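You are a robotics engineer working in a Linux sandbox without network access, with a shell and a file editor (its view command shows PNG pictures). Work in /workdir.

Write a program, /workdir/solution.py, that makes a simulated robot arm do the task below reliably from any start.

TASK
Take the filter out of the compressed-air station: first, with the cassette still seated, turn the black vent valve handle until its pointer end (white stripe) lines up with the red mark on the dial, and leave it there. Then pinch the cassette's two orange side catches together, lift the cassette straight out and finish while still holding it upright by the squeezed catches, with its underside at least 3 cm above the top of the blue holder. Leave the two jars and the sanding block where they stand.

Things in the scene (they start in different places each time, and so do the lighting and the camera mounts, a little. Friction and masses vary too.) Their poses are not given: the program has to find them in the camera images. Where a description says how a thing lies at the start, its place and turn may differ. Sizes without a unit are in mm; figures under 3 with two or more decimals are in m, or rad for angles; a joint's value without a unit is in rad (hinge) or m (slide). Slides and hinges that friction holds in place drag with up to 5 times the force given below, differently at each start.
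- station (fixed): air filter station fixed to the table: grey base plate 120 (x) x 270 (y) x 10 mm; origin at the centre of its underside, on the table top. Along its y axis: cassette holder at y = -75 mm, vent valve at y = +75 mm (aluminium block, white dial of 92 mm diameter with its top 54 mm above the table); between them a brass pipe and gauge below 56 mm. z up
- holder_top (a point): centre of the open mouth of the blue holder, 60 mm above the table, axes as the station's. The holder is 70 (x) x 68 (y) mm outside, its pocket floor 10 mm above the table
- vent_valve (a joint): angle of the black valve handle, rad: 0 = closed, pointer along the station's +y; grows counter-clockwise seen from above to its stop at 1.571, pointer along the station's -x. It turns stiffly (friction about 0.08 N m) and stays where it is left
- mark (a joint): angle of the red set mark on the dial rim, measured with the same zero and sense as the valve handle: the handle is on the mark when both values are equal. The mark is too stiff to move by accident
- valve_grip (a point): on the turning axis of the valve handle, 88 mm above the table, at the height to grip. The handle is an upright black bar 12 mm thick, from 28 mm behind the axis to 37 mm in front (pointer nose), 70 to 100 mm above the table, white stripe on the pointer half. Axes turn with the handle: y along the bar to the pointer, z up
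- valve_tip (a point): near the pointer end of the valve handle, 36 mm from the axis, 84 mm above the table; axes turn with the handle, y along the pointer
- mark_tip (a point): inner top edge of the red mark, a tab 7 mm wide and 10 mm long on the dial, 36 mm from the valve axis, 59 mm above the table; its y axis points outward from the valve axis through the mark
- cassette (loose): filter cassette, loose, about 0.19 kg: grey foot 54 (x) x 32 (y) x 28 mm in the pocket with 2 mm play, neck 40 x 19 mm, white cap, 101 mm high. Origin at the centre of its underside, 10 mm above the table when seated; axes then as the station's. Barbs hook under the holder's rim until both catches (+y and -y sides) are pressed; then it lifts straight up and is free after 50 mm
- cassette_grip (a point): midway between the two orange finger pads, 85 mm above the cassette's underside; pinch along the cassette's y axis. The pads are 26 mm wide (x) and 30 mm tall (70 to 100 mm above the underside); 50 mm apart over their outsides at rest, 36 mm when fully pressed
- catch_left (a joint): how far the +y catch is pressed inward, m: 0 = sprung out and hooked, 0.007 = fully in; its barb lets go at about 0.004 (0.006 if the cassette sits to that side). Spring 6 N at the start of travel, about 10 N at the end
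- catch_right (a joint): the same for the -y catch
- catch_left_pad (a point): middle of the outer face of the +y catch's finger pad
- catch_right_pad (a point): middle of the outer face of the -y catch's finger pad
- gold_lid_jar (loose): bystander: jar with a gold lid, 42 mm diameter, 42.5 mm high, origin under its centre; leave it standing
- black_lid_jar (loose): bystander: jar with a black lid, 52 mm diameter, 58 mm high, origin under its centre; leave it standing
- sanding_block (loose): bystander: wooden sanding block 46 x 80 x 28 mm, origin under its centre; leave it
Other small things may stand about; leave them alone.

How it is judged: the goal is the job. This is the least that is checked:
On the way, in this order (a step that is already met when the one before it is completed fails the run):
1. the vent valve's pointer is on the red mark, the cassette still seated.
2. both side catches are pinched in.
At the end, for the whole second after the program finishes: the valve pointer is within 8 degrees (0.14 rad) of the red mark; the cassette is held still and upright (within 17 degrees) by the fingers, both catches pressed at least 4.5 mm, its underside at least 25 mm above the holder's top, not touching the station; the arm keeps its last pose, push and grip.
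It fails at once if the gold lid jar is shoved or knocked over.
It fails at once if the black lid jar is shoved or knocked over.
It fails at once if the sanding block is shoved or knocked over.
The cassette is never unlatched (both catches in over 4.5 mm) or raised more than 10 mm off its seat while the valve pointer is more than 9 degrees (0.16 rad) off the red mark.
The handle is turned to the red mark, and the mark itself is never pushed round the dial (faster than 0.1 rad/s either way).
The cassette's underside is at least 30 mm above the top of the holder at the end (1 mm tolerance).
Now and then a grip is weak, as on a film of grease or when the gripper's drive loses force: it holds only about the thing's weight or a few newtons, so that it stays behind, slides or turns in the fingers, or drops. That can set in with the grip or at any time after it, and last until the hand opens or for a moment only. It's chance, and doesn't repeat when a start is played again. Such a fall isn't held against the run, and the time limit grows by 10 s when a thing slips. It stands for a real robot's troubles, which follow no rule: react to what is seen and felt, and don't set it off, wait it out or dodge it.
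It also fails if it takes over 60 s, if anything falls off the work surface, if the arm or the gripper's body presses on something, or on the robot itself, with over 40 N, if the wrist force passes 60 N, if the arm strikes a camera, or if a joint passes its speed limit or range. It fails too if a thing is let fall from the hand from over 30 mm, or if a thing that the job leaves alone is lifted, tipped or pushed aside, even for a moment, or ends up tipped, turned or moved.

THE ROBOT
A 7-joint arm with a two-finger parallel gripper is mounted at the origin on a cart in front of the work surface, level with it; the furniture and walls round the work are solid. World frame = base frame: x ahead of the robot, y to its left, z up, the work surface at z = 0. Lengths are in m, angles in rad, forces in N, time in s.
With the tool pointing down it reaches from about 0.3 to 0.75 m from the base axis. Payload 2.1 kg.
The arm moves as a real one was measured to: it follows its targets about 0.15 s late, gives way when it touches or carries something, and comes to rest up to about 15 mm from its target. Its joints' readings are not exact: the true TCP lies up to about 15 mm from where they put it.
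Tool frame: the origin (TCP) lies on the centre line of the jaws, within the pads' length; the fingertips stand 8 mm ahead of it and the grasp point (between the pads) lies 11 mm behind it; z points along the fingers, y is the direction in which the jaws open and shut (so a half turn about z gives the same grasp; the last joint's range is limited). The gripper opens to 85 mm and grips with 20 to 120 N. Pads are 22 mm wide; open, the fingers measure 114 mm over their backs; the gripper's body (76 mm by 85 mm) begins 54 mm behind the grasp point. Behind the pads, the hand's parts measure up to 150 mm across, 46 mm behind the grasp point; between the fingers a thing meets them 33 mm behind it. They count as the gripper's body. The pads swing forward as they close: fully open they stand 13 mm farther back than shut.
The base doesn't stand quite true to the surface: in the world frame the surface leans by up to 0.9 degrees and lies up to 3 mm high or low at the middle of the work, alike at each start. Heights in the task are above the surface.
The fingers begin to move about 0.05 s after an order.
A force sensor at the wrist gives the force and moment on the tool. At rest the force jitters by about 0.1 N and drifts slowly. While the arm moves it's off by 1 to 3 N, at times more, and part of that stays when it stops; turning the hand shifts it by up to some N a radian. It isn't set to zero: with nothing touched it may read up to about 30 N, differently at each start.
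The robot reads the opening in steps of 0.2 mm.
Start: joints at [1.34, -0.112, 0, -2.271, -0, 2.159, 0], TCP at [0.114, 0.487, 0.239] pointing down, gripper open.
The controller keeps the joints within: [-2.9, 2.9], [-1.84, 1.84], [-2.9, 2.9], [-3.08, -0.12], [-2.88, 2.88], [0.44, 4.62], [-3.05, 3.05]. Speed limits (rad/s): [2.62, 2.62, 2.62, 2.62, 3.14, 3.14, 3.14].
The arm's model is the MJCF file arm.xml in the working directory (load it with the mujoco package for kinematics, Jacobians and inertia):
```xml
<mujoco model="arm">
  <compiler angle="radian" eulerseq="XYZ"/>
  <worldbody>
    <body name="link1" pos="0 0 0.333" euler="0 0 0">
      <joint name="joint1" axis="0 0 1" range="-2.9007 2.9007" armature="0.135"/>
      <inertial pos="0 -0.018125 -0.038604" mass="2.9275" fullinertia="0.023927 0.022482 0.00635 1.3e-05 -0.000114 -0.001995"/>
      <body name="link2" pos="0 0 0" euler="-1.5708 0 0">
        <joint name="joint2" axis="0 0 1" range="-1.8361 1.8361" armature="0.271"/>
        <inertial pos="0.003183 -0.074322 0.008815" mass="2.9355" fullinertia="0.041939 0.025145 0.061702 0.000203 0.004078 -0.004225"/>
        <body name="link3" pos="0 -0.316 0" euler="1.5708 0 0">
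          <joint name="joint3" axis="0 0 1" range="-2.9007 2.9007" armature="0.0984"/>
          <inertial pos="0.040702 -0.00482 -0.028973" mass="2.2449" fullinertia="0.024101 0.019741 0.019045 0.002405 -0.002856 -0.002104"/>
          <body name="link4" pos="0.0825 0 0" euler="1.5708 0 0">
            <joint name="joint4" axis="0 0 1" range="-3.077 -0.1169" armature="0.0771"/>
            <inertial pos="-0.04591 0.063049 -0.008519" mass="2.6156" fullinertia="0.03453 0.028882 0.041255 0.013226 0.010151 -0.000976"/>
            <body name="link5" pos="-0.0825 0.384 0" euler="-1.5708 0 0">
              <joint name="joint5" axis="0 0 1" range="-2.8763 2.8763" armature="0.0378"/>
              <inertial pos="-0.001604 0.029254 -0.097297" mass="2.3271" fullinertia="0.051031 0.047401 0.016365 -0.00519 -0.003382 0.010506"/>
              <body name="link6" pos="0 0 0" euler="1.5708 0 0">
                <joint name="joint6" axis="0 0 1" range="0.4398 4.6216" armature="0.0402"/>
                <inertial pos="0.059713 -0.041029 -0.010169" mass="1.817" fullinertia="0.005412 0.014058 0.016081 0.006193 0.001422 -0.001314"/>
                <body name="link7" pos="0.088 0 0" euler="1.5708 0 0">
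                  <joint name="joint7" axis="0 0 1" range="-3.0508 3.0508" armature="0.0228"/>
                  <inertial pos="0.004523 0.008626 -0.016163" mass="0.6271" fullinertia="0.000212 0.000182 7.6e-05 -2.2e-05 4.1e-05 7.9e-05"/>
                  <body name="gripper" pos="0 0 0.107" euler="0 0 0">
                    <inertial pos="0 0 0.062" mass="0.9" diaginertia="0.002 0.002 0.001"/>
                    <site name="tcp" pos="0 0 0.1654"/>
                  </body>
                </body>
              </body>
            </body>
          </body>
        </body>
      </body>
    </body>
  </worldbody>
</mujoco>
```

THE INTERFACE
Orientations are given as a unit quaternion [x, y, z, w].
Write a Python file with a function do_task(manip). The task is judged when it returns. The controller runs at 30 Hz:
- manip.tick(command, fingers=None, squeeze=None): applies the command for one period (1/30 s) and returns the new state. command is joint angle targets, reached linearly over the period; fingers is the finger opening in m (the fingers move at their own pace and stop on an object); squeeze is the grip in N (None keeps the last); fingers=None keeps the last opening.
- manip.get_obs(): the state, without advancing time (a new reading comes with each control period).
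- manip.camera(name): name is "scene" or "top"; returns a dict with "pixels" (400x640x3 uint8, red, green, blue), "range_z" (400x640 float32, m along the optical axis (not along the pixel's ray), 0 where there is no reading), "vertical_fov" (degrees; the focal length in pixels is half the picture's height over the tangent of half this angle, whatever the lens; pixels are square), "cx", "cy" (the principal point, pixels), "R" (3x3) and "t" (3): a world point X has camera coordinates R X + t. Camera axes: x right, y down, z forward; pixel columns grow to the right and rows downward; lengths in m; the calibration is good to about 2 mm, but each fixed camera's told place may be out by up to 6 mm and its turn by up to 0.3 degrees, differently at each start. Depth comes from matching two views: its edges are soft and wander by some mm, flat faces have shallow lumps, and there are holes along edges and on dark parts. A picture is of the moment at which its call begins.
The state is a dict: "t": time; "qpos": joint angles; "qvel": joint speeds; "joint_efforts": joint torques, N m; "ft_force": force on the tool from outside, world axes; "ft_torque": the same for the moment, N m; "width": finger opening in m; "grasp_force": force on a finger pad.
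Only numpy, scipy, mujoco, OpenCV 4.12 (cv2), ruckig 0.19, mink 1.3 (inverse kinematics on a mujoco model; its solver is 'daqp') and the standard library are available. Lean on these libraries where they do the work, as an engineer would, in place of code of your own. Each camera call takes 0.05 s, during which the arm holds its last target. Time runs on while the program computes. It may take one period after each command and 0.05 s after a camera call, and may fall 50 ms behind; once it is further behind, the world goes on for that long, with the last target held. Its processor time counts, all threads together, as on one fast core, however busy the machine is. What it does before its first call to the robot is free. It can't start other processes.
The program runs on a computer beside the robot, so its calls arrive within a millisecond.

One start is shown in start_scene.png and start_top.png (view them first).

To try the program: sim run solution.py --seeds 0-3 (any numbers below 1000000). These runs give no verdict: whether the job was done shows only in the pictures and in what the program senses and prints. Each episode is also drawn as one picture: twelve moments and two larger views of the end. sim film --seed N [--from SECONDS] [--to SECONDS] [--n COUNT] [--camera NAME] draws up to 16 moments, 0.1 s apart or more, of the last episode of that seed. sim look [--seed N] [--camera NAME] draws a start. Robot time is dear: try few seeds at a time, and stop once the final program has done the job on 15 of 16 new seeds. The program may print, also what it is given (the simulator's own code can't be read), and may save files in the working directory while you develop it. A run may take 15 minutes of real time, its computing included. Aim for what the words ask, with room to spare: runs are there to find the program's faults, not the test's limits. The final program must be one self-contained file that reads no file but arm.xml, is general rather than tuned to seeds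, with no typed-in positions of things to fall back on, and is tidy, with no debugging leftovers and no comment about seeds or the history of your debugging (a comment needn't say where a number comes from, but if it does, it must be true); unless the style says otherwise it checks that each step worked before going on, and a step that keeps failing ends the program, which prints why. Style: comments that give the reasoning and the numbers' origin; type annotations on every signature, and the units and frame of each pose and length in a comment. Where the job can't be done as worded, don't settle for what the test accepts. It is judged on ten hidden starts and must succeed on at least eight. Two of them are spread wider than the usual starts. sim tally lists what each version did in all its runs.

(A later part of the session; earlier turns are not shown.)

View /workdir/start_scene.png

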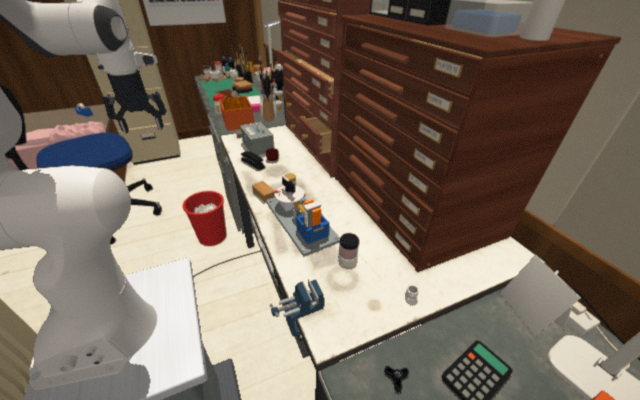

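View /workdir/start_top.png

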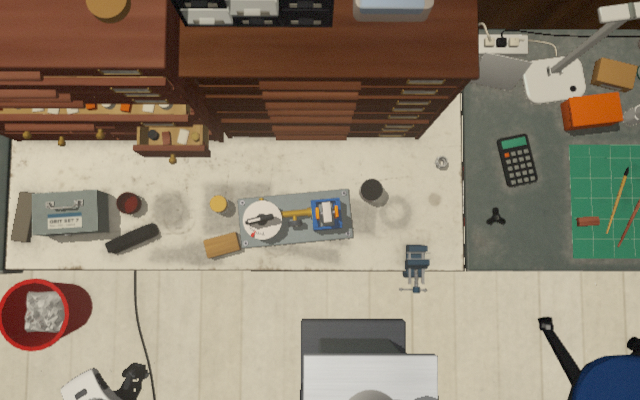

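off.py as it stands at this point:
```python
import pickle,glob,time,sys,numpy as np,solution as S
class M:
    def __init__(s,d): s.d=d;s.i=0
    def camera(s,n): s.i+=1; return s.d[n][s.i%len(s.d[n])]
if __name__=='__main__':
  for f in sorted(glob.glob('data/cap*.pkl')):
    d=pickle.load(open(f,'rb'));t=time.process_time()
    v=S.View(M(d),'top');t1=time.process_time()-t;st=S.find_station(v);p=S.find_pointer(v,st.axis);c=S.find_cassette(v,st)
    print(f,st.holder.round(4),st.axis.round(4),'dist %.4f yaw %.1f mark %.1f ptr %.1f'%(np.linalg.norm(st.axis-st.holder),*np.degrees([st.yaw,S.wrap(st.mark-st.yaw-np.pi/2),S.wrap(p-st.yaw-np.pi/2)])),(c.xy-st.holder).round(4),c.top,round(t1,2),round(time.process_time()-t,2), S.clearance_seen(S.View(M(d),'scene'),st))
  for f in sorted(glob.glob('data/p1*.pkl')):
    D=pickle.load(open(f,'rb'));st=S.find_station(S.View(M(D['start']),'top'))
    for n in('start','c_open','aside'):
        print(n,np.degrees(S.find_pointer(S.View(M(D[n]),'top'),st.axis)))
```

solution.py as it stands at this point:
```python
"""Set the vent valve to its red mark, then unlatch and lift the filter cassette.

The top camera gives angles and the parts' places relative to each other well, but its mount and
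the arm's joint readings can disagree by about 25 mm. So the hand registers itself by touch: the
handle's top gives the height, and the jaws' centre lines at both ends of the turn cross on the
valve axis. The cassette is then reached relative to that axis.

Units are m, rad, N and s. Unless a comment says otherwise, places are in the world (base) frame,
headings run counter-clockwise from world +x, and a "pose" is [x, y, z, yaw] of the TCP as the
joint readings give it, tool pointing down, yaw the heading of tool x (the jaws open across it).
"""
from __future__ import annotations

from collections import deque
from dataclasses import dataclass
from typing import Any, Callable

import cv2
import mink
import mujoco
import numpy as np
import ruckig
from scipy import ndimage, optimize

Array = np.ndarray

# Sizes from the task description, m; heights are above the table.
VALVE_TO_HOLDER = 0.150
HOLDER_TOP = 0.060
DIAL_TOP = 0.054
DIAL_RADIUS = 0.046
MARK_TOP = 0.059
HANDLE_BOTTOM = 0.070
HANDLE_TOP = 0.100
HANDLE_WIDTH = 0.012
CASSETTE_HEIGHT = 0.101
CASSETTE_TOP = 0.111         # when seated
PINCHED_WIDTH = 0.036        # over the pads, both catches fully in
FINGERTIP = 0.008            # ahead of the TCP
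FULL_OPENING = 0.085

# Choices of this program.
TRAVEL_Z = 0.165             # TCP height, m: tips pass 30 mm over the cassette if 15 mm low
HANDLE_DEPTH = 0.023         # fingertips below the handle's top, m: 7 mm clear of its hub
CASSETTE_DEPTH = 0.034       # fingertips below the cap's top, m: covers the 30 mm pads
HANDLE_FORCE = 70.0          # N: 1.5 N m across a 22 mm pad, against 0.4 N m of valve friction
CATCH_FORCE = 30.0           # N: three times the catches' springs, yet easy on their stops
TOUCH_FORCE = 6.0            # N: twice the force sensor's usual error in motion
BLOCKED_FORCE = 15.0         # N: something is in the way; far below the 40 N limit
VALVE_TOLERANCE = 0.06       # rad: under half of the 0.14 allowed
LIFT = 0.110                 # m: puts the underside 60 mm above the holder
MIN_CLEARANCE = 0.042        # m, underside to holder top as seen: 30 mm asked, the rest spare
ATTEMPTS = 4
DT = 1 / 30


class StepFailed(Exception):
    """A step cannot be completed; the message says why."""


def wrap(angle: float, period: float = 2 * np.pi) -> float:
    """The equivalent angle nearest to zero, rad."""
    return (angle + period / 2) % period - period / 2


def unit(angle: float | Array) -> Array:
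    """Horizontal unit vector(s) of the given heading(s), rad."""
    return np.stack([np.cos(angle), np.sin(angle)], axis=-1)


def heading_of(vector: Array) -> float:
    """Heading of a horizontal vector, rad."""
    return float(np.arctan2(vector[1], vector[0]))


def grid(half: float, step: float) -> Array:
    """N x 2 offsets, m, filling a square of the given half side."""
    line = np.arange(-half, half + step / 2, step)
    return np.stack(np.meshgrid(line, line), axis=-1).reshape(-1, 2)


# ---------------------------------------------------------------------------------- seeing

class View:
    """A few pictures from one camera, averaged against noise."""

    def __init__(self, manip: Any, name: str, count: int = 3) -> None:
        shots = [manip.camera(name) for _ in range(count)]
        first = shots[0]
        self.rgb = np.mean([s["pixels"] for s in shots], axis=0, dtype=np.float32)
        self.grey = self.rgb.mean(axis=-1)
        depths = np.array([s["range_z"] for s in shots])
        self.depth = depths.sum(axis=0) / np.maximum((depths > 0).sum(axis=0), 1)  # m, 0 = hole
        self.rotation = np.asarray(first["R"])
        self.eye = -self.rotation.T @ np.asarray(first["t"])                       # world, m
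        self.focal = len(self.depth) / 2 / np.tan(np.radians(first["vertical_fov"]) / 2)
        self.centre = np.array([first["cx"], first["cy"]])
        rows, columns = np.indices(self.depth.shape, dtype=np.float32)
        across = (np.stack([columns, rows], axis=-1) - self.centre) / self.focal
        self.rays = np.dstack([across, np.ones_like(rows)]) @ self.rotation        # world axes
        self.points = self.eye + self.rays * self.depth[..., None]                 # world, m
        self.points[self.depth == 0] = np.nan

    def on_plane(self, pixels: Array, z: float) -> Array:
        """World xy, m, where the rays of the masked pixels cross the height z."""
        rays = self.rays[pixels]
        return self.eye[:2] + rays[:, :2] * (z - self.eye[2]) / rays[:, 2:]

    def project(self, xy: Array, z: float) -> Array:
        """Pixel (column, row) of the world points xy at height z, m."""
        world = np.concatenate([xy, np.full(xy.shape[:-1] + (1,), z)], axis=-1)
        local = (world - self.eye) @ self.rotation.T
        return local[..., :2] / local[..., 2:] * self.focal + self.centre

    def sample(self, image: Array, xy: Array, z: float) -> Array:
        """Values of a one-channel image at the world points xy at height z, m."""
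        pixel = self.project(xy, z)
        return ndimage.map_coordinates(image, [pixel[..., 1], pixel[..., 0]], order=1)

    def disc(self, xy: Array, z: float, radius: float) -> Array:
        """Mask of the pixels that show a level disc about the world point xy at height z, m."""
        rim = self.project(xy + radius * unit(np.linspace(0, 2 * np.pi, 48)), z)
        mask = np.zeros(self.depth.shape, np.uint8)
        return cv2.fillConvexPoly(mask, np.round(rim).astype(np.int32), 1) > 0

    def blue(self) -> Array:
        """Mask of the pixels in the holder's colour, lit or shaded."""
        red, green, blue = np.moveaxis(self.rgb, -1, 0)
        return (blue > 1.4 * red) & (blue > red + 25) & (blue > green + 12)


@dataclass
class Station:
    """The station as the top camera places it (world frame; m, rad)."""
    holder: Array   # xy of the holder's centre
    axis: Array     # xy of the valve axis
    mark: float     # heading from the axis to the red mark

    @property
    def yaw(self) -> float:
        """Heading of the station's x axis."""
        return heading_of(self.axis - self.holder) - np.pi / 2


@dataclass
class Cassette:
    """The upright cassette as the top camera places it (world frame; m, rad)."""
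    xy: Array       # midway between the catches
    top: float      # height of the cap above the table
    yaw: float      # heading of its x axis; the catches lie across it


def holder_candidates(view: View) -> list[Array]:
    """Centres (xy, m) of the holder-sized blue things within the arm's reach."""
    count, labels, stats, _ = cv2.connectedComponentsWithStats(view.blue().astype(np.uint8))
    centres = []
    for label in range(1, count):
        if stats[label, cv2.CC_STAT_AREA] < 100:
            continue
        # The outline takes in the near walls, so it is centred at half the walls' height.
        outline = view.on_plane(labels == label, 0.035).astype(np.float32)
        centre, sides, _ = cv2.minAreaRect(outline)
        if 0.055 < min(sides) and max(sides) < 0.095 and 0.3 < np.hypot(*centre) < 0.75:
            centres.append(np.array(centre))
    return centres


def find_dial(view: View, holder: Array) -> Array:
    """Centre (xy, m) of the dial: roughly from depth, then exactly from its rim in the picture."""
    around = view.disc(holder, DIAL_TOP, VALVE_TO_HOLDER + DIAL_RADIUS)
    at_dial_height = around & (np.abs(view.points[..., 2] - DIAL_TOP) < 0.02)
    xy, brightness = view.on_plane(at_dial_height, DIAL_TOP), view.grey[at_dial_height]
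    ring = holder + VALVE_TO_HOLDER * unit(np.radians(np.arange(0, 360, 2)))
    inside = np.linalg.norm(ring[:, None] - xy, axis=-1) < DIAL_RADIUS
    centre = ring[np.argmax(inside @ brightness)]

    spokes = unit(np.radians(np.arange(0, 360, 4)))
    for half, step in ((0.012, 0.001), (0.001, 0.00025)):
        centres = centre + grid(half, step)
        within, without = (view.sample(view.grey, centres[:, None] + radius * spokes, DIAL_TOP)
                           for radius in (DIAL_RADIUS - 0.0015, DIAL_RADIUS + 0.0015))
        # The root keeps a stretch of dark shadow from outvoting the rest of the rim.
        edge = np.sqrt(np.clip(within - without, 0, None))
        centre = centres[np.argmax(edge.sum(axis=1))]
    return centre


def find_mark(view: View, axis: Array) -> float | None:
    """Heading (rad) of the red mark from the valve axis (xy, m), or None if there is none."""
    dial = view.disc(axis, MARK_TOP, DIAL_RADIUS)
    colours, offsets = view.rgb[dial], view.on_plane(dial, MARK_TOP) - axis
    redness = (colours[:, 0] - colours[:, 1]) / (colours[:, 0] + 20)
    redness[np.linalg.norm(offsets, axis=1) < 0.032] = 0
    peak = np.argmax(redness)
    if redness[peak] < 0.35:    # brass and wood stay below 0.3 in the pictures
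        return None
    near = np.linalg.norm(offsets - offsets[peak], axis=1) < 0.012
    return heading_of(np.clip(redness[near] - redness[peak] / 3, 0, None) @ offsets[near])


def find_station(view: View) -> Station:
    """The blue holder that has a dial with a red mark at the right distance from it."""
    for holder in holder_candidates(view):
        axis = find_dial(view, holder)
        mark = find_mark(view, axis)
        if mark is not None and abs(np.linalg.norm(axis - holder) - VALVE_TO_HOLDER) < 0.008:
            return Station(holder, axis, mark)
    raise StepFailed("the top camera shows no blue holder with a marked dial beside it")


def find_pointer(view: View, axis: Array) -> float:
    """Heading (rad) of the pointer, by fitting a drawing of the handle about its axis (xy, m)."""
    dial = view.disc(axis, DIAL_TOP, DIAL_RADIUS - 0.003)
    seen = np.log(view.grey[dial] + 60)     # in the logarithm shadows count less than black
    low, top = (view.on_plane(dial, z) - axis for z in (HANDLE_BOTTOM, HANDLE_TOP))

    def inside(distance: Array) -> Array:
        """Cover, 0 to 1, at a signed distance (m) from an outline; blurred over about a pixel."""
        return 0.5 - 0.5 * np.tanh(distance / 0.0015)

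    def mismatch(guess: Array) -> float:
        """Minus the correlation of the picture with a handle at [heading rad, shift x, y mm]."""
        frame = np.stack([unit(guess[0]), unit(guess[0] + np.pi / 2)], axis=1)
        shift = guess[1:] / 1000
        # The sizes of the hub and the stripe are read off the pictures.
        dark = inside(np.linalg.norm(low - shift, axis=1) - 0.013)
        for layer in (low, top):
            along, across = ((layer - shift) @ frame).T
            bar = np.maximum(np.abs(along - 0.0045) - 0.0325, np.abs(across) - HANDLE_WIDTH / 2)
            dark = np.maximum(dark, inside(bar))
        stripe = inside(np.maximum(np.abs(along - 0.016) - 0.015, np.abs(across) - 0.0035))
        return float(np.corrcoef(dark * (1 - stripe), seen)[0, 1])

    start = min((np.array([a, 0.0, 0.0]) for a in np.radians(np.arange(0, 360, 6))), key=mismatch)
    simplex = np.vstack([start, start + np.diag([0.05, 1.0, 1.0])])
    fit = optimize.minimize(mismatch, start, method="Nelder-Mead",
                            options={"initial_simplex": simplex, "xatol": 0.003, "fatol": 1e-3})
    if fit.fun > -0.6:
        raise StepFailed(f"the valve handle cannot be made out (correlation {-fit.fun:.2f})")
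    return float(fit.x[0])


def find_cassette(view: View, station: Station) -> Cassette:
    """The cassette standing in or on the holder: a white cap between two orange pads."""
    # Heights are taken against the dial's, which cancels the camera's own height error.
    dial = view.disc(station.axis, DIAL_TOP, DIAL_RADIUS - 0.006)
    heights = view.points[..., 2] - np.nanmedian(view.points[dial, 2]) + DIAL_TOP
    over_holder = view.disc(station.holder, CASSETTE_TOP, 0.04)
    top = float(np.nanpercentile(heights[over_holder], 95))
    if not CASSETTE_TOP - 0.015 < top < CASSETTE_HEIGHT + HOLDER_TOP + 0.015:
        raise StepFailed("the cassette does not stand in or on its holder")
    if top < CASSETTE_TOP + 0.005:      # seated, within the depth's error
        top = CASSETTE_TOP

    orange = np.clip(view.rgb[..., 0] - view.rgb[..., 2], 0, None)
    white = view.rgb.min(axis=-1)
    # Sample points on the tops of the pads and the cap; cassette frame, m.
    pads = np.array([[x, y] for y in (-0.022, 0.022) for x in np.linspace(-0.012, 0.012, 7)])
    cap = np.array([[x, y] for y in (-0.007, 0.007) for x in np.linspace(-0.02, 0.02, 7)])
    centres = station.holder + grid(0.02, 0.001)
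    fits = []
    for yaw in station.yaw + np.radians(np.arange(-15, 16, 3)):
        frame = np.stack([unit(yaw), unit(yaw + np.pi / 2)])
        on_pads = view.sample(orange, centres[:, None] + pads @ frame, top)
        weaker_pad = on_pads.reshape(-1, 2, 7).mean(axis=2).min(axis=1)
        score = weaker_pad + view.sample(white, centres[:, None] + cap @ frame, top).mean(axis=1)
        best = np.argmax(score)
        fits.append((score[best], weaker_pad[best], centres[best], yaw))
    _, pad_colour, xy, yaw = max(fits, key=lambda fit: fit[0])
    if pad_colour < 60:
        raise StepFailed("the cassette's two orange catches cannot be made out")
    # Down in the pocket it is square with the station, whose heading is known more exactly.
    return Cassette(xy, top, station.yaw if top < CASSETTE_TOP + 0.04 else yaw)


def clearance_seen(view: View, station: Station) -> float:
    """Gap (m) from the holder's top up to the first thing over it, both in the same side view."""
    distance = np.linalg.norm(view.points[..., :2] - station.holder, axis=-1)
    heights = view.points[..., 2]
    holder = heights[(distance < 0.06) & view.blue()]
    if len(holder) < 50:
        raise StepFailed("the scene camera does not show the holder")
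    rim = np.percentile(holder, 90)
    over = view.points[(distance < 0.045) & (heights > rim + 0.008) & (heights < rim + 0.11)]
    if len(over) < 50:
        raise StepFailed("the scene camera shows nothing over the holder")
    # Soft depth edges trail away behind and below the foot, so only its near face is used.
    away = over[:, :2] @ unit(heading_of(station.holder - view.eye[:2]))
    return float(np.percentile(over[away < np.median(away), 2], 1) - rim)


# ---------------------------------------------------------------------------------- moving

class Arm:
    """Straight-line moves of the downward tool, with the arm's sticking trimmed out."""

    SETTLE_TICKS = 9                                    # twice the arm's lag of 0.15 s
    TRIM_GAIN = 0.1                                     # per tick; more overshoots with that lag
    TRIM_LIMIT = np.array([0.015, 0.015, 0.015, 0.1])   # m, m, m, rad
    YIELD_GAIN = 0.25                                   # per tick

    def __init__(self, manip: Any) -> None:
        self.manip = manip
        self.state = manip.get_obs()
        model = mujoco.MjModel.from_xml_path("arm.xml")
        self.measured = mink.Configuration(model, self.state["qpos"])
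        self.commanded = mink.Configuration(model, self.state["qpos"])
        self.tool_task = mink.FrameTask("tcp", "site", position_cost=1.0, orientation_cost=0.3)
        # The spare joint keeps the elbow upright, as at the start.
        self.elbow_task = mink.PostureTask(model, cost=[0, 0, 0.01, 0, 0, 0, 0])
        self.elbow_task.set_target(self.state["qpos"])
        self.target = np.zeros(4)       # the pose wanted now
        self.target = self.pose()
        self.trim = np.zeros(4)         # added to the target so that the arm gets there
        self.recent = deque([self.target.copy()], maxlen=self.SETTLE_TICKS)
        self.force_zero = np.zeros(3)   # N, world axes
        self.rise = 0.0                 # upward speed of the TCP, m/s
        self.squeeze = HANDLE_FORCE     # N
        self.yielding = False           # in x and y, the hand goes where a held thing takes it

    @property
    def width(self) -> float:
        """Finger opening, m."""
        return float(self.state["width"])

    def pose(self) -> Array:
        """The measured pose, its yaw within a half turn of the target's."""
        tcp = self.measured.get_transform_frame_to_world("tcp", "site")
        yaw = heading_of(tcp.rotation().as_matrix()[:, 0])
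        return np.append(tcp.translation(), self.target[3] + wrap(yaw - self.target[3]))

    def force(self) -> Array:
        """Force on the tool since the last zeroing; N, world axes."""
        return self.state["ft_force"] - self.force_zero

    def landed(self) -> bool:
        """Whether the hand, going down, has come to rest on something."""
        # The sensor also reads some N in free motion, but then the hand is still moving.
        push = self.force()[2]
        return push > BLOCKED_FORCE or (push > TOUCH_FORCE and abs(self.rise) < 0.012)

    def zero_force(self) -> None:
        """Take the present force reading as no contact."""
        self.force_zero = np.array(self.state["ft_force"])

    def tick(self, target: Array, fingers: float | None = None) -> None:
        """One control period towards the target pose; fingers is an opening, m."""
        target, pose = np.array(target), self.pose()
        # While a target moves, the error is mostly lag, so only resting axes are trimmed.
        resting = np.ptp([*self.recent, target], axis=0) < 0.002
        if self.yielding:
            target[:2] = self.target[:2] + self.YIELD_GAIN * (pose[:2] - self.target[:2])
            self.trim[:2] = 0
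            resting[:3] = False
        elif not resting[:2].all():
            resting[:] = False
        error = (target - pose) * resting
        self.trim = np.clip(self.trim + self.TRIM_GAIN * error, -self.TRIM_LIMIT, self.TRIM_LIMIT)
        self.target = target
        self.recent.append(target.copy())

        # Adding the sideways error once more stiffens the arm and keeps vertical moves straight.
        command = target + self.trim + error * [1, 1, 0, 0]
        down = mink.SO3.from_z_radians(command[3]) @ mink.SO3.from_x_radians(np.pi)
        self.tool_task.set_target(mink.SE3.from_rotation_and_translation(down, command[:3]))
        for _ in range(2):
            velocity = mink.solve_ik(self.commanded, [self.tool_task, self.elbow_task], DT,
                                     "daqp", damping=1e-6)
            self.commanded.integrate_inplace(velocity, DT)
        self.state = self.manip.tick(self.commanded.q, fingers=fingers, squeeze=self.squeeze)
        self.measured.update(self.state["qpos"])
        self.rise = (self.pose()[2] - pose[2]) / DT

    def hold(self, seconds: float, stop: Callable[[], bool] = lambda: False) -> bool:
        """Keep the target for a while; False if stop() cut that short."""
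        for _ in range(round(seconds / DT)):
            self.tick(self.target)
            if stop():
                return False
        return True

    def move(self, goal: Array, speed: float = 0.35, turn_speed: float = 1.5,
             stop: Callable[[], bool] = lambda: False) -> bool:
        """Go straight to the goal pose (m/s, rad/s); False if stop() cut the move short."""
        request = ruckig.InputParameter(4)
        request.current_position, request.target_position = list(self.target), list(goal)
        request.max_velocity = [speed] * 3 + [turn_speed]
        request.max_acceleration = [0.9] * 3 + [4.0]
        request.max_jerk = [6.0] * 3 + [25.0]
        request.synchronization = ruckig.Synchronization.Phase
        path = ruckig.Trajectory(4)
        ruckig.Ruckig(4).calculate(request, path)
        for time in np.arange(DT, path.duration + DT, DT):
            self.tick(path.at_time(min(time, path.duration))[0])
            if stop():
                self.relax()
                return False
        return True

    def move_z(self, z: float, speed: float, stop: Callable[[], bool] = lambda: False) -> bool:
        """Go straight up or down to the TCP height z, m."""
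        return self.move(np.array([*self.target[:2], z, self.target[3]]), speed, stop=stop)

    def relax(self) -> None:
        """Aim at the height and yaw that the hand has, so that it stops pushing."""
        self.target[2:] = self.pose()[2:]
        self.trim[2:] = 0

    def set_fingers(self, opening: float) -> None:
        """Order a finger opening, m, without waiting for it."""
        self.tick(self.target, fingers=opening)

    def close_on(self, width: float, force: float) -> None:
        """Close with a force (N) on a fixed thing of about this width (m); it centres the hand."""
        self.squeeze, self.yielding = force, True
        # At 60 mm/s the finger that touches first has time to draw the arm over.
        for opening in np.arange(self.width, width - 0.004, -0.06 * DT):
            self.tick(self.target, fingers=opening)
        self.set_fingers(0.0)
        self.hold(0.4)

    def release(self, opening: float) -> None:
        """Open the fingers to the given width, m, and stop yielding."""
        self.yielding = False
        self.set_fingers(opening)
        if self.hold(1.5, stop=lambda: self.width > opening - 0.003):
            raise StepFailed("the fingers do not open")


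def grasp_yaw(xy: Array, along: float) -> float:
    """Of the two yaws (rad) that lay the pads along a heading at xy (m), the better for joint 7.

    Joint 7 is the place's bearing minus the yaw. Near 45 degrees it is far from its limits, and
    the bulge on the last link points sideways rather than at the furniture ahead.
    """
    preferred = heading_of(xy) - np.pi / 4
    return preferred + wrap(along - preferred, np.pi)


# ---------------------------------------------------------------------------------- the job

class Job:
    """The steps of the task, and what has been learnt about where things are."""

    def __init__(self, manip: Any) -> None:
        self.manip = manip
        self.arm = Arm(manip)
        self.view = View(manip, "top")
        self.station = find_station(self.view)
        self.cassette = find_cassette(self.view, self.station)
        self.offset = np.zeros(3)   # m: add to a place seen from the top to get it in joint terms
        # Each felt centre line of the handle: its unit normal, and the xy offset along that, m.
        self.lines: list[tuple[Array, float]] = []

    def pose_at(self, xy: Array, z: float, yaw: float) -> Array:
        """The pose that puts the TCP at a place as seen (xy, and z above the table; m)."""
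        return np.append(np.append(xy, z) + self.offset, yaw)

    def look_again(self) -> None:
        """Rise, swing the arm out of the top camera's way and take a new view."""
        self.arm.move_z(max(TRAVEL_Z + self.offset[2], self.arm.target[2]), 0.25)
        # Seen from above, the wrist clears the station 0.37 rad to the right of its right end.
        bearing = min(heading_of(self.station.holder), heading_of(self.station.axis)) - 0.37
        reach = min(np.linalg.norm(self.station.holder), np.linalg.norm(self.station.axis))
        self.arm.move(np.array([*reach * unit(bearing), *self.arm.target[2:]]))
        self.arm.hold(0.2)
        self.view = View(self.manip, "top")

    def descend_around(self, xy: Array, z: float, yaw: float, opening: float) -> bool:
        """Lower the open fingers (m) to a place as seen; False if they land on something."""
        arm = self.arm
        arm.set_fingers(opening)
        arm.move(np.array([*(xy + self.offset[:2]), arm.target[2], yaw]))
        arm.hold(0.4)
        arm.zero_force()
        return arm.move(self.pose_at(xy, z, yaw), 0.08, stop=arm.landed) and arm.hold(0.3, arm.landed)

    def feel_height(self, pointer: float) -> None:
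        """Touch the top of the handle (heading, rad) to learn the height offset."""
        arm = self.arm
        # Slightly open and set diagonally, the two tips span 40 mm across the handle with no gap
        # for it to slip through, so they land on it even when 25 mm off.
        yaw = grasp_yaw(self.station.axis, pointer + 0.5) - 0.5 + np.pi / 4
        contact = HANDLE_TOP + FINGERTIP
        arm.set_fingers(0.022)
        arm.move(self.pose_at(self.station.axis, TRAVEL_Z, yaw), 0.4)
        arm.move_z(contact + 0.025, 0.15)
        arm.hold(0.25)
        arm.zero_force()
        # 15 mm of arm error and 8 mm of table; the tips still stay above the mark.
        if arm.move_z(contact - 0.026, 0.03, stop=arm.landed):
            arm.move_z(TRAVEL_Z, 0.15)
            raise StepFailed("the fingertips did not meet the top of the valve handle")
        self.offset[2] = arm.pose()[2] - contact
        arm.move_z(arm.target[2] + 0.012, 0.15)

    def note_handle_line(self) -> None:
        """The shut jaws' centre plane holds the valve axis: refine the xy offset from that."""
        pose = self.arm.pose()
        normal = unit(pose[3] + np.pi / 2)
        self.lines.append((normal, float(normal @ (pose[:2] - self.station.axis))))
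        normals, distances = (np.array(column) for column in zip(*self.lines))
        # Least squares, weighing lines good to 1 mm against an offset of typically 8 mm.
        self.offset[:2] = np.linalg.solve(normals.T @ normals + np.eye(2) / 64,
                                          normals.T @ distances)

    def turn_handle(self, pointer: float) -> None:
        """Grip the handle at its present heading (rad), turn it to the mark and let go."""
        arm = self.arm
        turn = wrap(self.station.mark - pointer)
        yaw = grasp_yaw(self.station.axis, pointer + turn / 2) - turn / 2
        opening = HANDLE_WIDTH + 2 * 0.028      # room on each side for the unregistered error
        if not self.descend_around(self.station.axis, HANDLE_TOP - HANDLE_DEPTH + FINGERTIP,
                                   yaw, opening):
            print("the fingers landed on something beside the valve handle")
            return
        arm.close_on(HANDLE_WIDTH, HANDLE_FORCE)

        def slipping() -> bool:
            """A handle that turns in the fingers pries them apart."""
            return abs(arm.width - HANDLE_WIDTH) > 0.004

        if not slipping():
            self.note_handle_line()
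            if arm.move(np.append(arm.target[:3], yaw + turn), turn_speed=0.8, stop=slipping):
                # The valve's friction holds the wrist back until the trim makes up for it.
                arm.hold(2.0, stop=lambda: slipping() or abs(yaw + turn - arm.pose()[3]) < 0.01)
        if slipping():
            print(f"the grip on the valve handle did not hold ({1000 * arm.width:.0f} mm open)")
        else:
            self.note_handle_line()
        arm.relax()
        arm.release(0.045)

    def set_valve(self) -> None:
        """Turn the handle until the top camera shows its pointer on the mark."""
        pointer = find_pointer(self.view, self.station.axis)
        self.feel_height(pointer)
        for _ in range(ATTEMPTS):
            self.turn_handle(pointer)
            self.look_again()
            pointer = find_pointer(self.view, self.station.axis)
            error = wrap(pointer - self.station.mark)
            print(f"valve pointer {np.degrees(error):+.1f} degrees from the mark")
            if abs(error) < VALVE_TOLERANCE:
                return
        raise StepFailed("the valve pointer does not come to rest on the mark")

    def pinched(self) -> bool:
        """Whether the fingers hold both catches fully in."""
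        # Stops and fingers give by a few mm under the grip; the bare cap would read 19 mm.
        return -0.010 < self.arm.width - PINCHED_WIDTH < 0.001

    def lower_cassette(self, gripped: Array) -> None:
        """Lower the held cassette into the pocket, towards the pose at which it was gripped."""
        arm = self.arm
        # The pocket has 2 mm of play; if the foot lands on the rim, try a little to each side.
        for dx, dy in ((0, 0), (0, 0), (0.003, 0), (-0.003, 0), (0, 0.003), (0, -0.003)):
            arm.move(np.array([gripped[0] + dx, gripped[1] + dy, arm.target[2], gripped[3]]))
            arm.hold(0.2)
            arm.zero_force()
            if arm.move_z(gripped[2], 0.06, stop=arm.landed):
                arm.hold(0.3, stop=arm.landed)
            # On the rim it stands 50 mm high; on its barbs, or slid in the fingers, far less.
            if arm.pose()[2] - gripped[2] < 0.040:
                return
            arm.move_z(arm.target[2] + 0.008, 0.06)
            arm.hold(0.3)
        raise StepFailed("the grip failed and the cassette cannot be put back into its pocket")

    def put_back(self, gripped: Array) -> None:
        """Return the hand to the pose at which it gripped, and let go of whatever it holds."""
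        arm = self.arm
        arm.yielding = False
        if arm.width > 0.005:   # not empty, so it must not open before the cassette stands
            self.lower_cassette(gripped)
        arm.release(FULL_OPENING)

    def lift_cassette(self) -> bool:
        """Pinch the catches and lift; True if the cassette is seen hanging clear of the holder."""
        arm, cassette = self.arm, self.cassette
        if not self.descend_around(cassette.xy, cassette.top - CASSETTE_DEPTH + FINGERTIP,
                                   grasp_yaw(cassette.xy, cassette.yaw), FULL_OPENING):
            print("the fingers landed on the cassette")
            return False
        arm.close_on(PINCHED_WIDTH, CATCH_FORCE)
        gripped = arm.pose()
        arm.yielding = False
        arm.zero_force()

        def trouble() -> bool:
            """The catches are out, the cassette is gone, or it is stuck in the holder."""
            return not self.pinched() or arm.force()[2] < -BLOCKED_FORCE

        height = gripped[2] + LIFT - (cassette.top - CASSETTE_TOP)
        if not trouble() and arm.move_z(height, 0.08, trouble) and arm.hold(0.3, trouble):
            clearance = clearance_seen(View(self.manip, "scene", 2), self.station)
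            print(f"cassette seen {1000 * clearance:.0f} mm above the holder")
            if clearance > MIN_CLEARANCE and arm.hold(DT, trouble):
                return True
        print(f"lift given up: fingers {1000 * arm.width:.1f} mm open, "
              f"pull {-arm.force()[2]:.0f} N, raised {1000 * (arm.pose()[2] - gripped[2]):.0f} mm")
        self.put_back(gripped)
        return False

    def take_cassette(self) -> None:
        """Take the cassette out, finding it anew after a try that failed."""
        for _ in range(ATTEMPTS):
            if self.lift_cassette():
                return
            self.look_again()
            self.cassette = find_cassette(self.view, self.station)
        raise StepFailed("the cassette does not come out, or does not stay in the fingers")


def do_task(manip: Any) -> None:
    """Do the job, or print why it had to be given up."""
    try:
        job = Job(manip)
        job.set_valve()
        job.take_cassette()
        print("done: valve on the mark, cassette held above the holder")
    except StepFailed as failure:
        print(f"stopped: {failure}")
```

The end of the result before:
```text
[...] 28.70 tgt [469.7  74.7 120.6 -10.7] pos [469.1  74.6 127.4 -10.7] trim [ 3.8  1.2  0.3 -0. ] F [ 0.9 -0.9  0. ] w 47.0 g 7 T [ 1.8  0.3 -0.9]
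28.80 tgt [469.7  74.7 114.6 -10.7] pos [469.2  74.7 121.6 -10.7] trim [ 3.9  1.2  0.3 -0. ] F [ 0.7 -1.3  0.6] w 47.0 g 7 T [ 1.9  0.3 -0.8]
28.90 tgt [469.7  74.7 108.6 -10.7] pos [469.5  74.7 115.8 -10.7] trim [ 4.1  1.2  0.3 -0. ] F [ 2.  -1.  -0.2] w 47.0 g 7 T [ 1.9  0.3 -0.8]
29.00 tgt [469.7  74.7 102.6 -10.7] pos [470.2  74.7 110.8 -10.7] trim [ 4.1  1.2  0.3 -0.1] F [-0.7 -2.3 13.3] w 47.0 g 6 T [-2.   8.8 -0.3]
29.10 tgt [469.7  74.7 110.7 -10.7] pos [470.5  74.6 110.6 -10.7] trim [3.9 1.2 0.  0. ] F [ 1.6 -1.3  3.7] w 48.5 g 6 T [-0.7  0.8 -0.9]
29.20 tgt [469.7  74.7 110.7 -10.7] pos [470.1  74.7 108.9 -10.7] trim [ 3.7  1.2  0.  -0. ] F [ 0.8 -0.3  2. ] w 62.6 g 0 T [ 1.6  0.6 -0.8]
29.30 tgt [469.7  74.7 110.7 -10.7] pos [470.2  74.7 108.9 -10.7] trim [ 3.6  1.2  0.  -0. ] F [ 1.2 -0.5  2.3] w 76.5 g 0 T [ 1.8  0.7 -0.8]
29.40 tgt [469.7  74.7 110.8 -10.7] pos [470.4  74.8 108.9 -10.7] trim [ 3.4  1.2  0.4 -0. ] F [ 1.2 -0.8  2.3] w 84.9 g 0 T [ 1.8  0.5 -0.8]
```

```bash
cd /workdir; python - <<'E'
s=open('solution.py').read()
def rep(a,b,n=1):
    global s
    assert s.count(a)==n,(a,s.count(a)); s=s.replace(a,b)
i=s.index('    def lower_cassette');j=s.index('    def lift_cassette')
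s=s[:i]+'''    def put_back(self, seat: Array) -> None:
        """Stand the cassette in the pocket and let go; seat is the pose that holds it seated."""
        arm = self.arm

        def empty() -> bool:
            """The fingers have shut on nothing."""
            return arm.width < 0.005

        def down() -> bool:
            """There is no point in going lower."""
            return empty() or arm.landed()

        # The pocket has 2 mm of play: if the foot lands on the rim, try again, then to each side.
        for dx, dy in ((0, 0), (0, 0), (0.003, 0), (-0.003, 0), (0, 0.003), (0, -0.003)):
            arm.move(np.array([seat[0] + dx, seat[1] + dy, arm.target[2], seat[3]]))
            arm.hold(0.1)
            arm.zero_force()
            if arm.move_z(seat[2], 0.05, stop=down):
                arm.hold(0.3, stop=down)
            # On the rim the hand stops 50 mm high or more; any lower, the foot is in the pocket.
            if empty() or arm.pose()[2] - seat[2] < 0.047:
                arm.release(FULL_OPENING)
                return
            arm.move_z(arm.target[2] + 0.012, 0.06)
            arm.hold(0.4)
        raise StepFailed("the grip failed and the cassette cannot be put back into its pocket")

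'''+s[j:]
rep('''        gripped = arm.pose()
''','''        seat = arm.pose() - [0, 0, cassette.top - CASSETTE_TOP, 0]
''')
rep('''        height = gripped[2] + LIFT - (cassette.top - CASSETTE_TOP)
        if not trouble() and arm.move_z(height, 0.08, trouble) and arm.hold(0.3, trouble):
''','''        if not trouble() and arm.move_z(seat[2] + LIFT, 0.08, trouble) and arm.hold(0.3, trouble):
            # Only the camera can tell whether it has slid down between the fingers.
''')
rep("arm.pose()[2] - gripped[2]):.0f}","arm.pose()[2] - seat[2]):.0f}")
rep("self.put_back(gripped)","self.put_back(seat)")
rep('''        return arm.move(self.pose_at(xy, z, yaw), 0.08, stop=arm.landed) and arm.hold(0.3, arm.landed)
''','''        reached = arm.move(self.pose_at(xy, z, yaw), 0.08, stop=arm.landed)
        return reached and arm.hold(0.3, stop=arm.landed)
''')
rep('''        for layer in (low, top):
            along, across = ((layer - shift) @ frame).T
            bar = np.maximum(np.abs(along - 0.0045) - 0.0325, np.abs(across) - HANDLE_WIDTH / 2)
            dark = np.maximum(dark, inside(bar))
        stripe = inside(np.maximum(np.abs(along - 0.016) - 0.015, np.abs(across) - 0.0035))
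''','''        for layer in (low, top):
            dark = np.maximum(dark, bar((layer - shift) @ frame, -0.028, 0.037, HANDLE_WIDTH))
        stripe = bar((top - shift) @ frame, 0.001, 0.031, 0.007)
''')
rep('''    def mismatch(''','''    def bar(local: Array, start: float, end: float, width: float) -> Array:
        """Cover of the points [along, across] by a bar from start to end; handle frame, m."""
        along, across = local.T
        return inside(np.max([start - along, along - end, np.abs(across) - width / 2], axis=0))

    def mismatch(''')
rep("    # brass and wood stay below 0.3 in the pictures","    # about half of what the mark reads")
open('solution.py','w').write(s)
E
cat > aug.py <<'E'
import pickle,glob,numpy as np,solution as S,copy
from off import M
def meas(sh):
    v=S.View(M({'top':sh}),'top');st=S.find_station(v);p=S.find_pointer(v,st.axis);c=S.find_cassette(v,st)
    d=v.disc(st.axis,.059,.046);col=v.rgb[d]
    return np.r_[st.axis*1e3,c.xy*1e3,np.degrees([st.mark,p,st.yaw]),c.top*1e3],((col[:,0]-col[:,1])/(col[:,0]+20)).max()
sets=[[s[2] for s in pickle.load(open(f,'rb'))['shots'][:3]] for f in sorted(glob.glob('data/run*'))]
augs={'dim':lambda x:x*.5,'bright':lambda x:x*1.3,'warm':lambda x:x*[1.1,.97,.75],'cold':lambda x:x*[.8,.95,1.15],'haze':lambda x:x*.7+60}
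base=[meas(s) for s in sets];print('redness',np.round([b[1] for b in base],2))
for n,f in augs.items():
    E=[]
    for s,b in zip(sets,base):
        try:
            e=meas([dict(c,pixels=np.clip(f(c['pixels'].astype(float)),0,255).astype(np.uint8)) for c in s])[0]-b[0];e[4:7]=(e[4:7]+180)%360-180;E.append(e)
        except S.StepFailed as x: print(n,x)
    print(n,len(E),np.abs(E).max(0).round(1))
E
python aug.py; awk 'length>100' solution.py
```

```text
redness [0.66 0.64 0.54 0.73 0.68 0.65 0.62 0.58 0.8  0.74 0.68]
dim the top camera shows no blue holder with a marked dial beside it
dim 10 [0.2 0.1 1.  0.6 0.2 0.2 0.5 0. ]
bright 11 [0.3 0.2 1.  1.  0.3 0.4 0.1 0. ]
warm the top camera shows no blue holder with a marked dial beside it
warm the top camera shows no blue holder with a marked dial beside it
warm 9 [0.2 0.2 1.  0.9 0.3 0.2 0.3 0. ]
cold the top camera shows no blue holder with a marked dial beside it
cold the top camera shows no blue holder with a marked dial beside it
cold the top camera shows no blue holder with a marked dial beside it
cold the top camera shows no blue holder with a marked dial beside it
cold the top camera shows no blue holder with a marked dial beside it
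cold the top camera shows no blue holder with a marked dial beside it
cold the top camera shows no blue holder with a marked dial beside it
cold the top camera shows no blue holder with a marked dial beside it
cold the top camera shows no blue holder with a marked dial beside it
cold the top camera shows no blue holder with a marked dial beside it
cold 1 [0.1 0.2 0.6 0.2 0.  0.  0.1 0. ]
haze the top camera shows no blue holder with a marked dial beside it
haze 10 [0.2 0.2 0.9 0.6 0.3 0.2 0.2 0. ]
```

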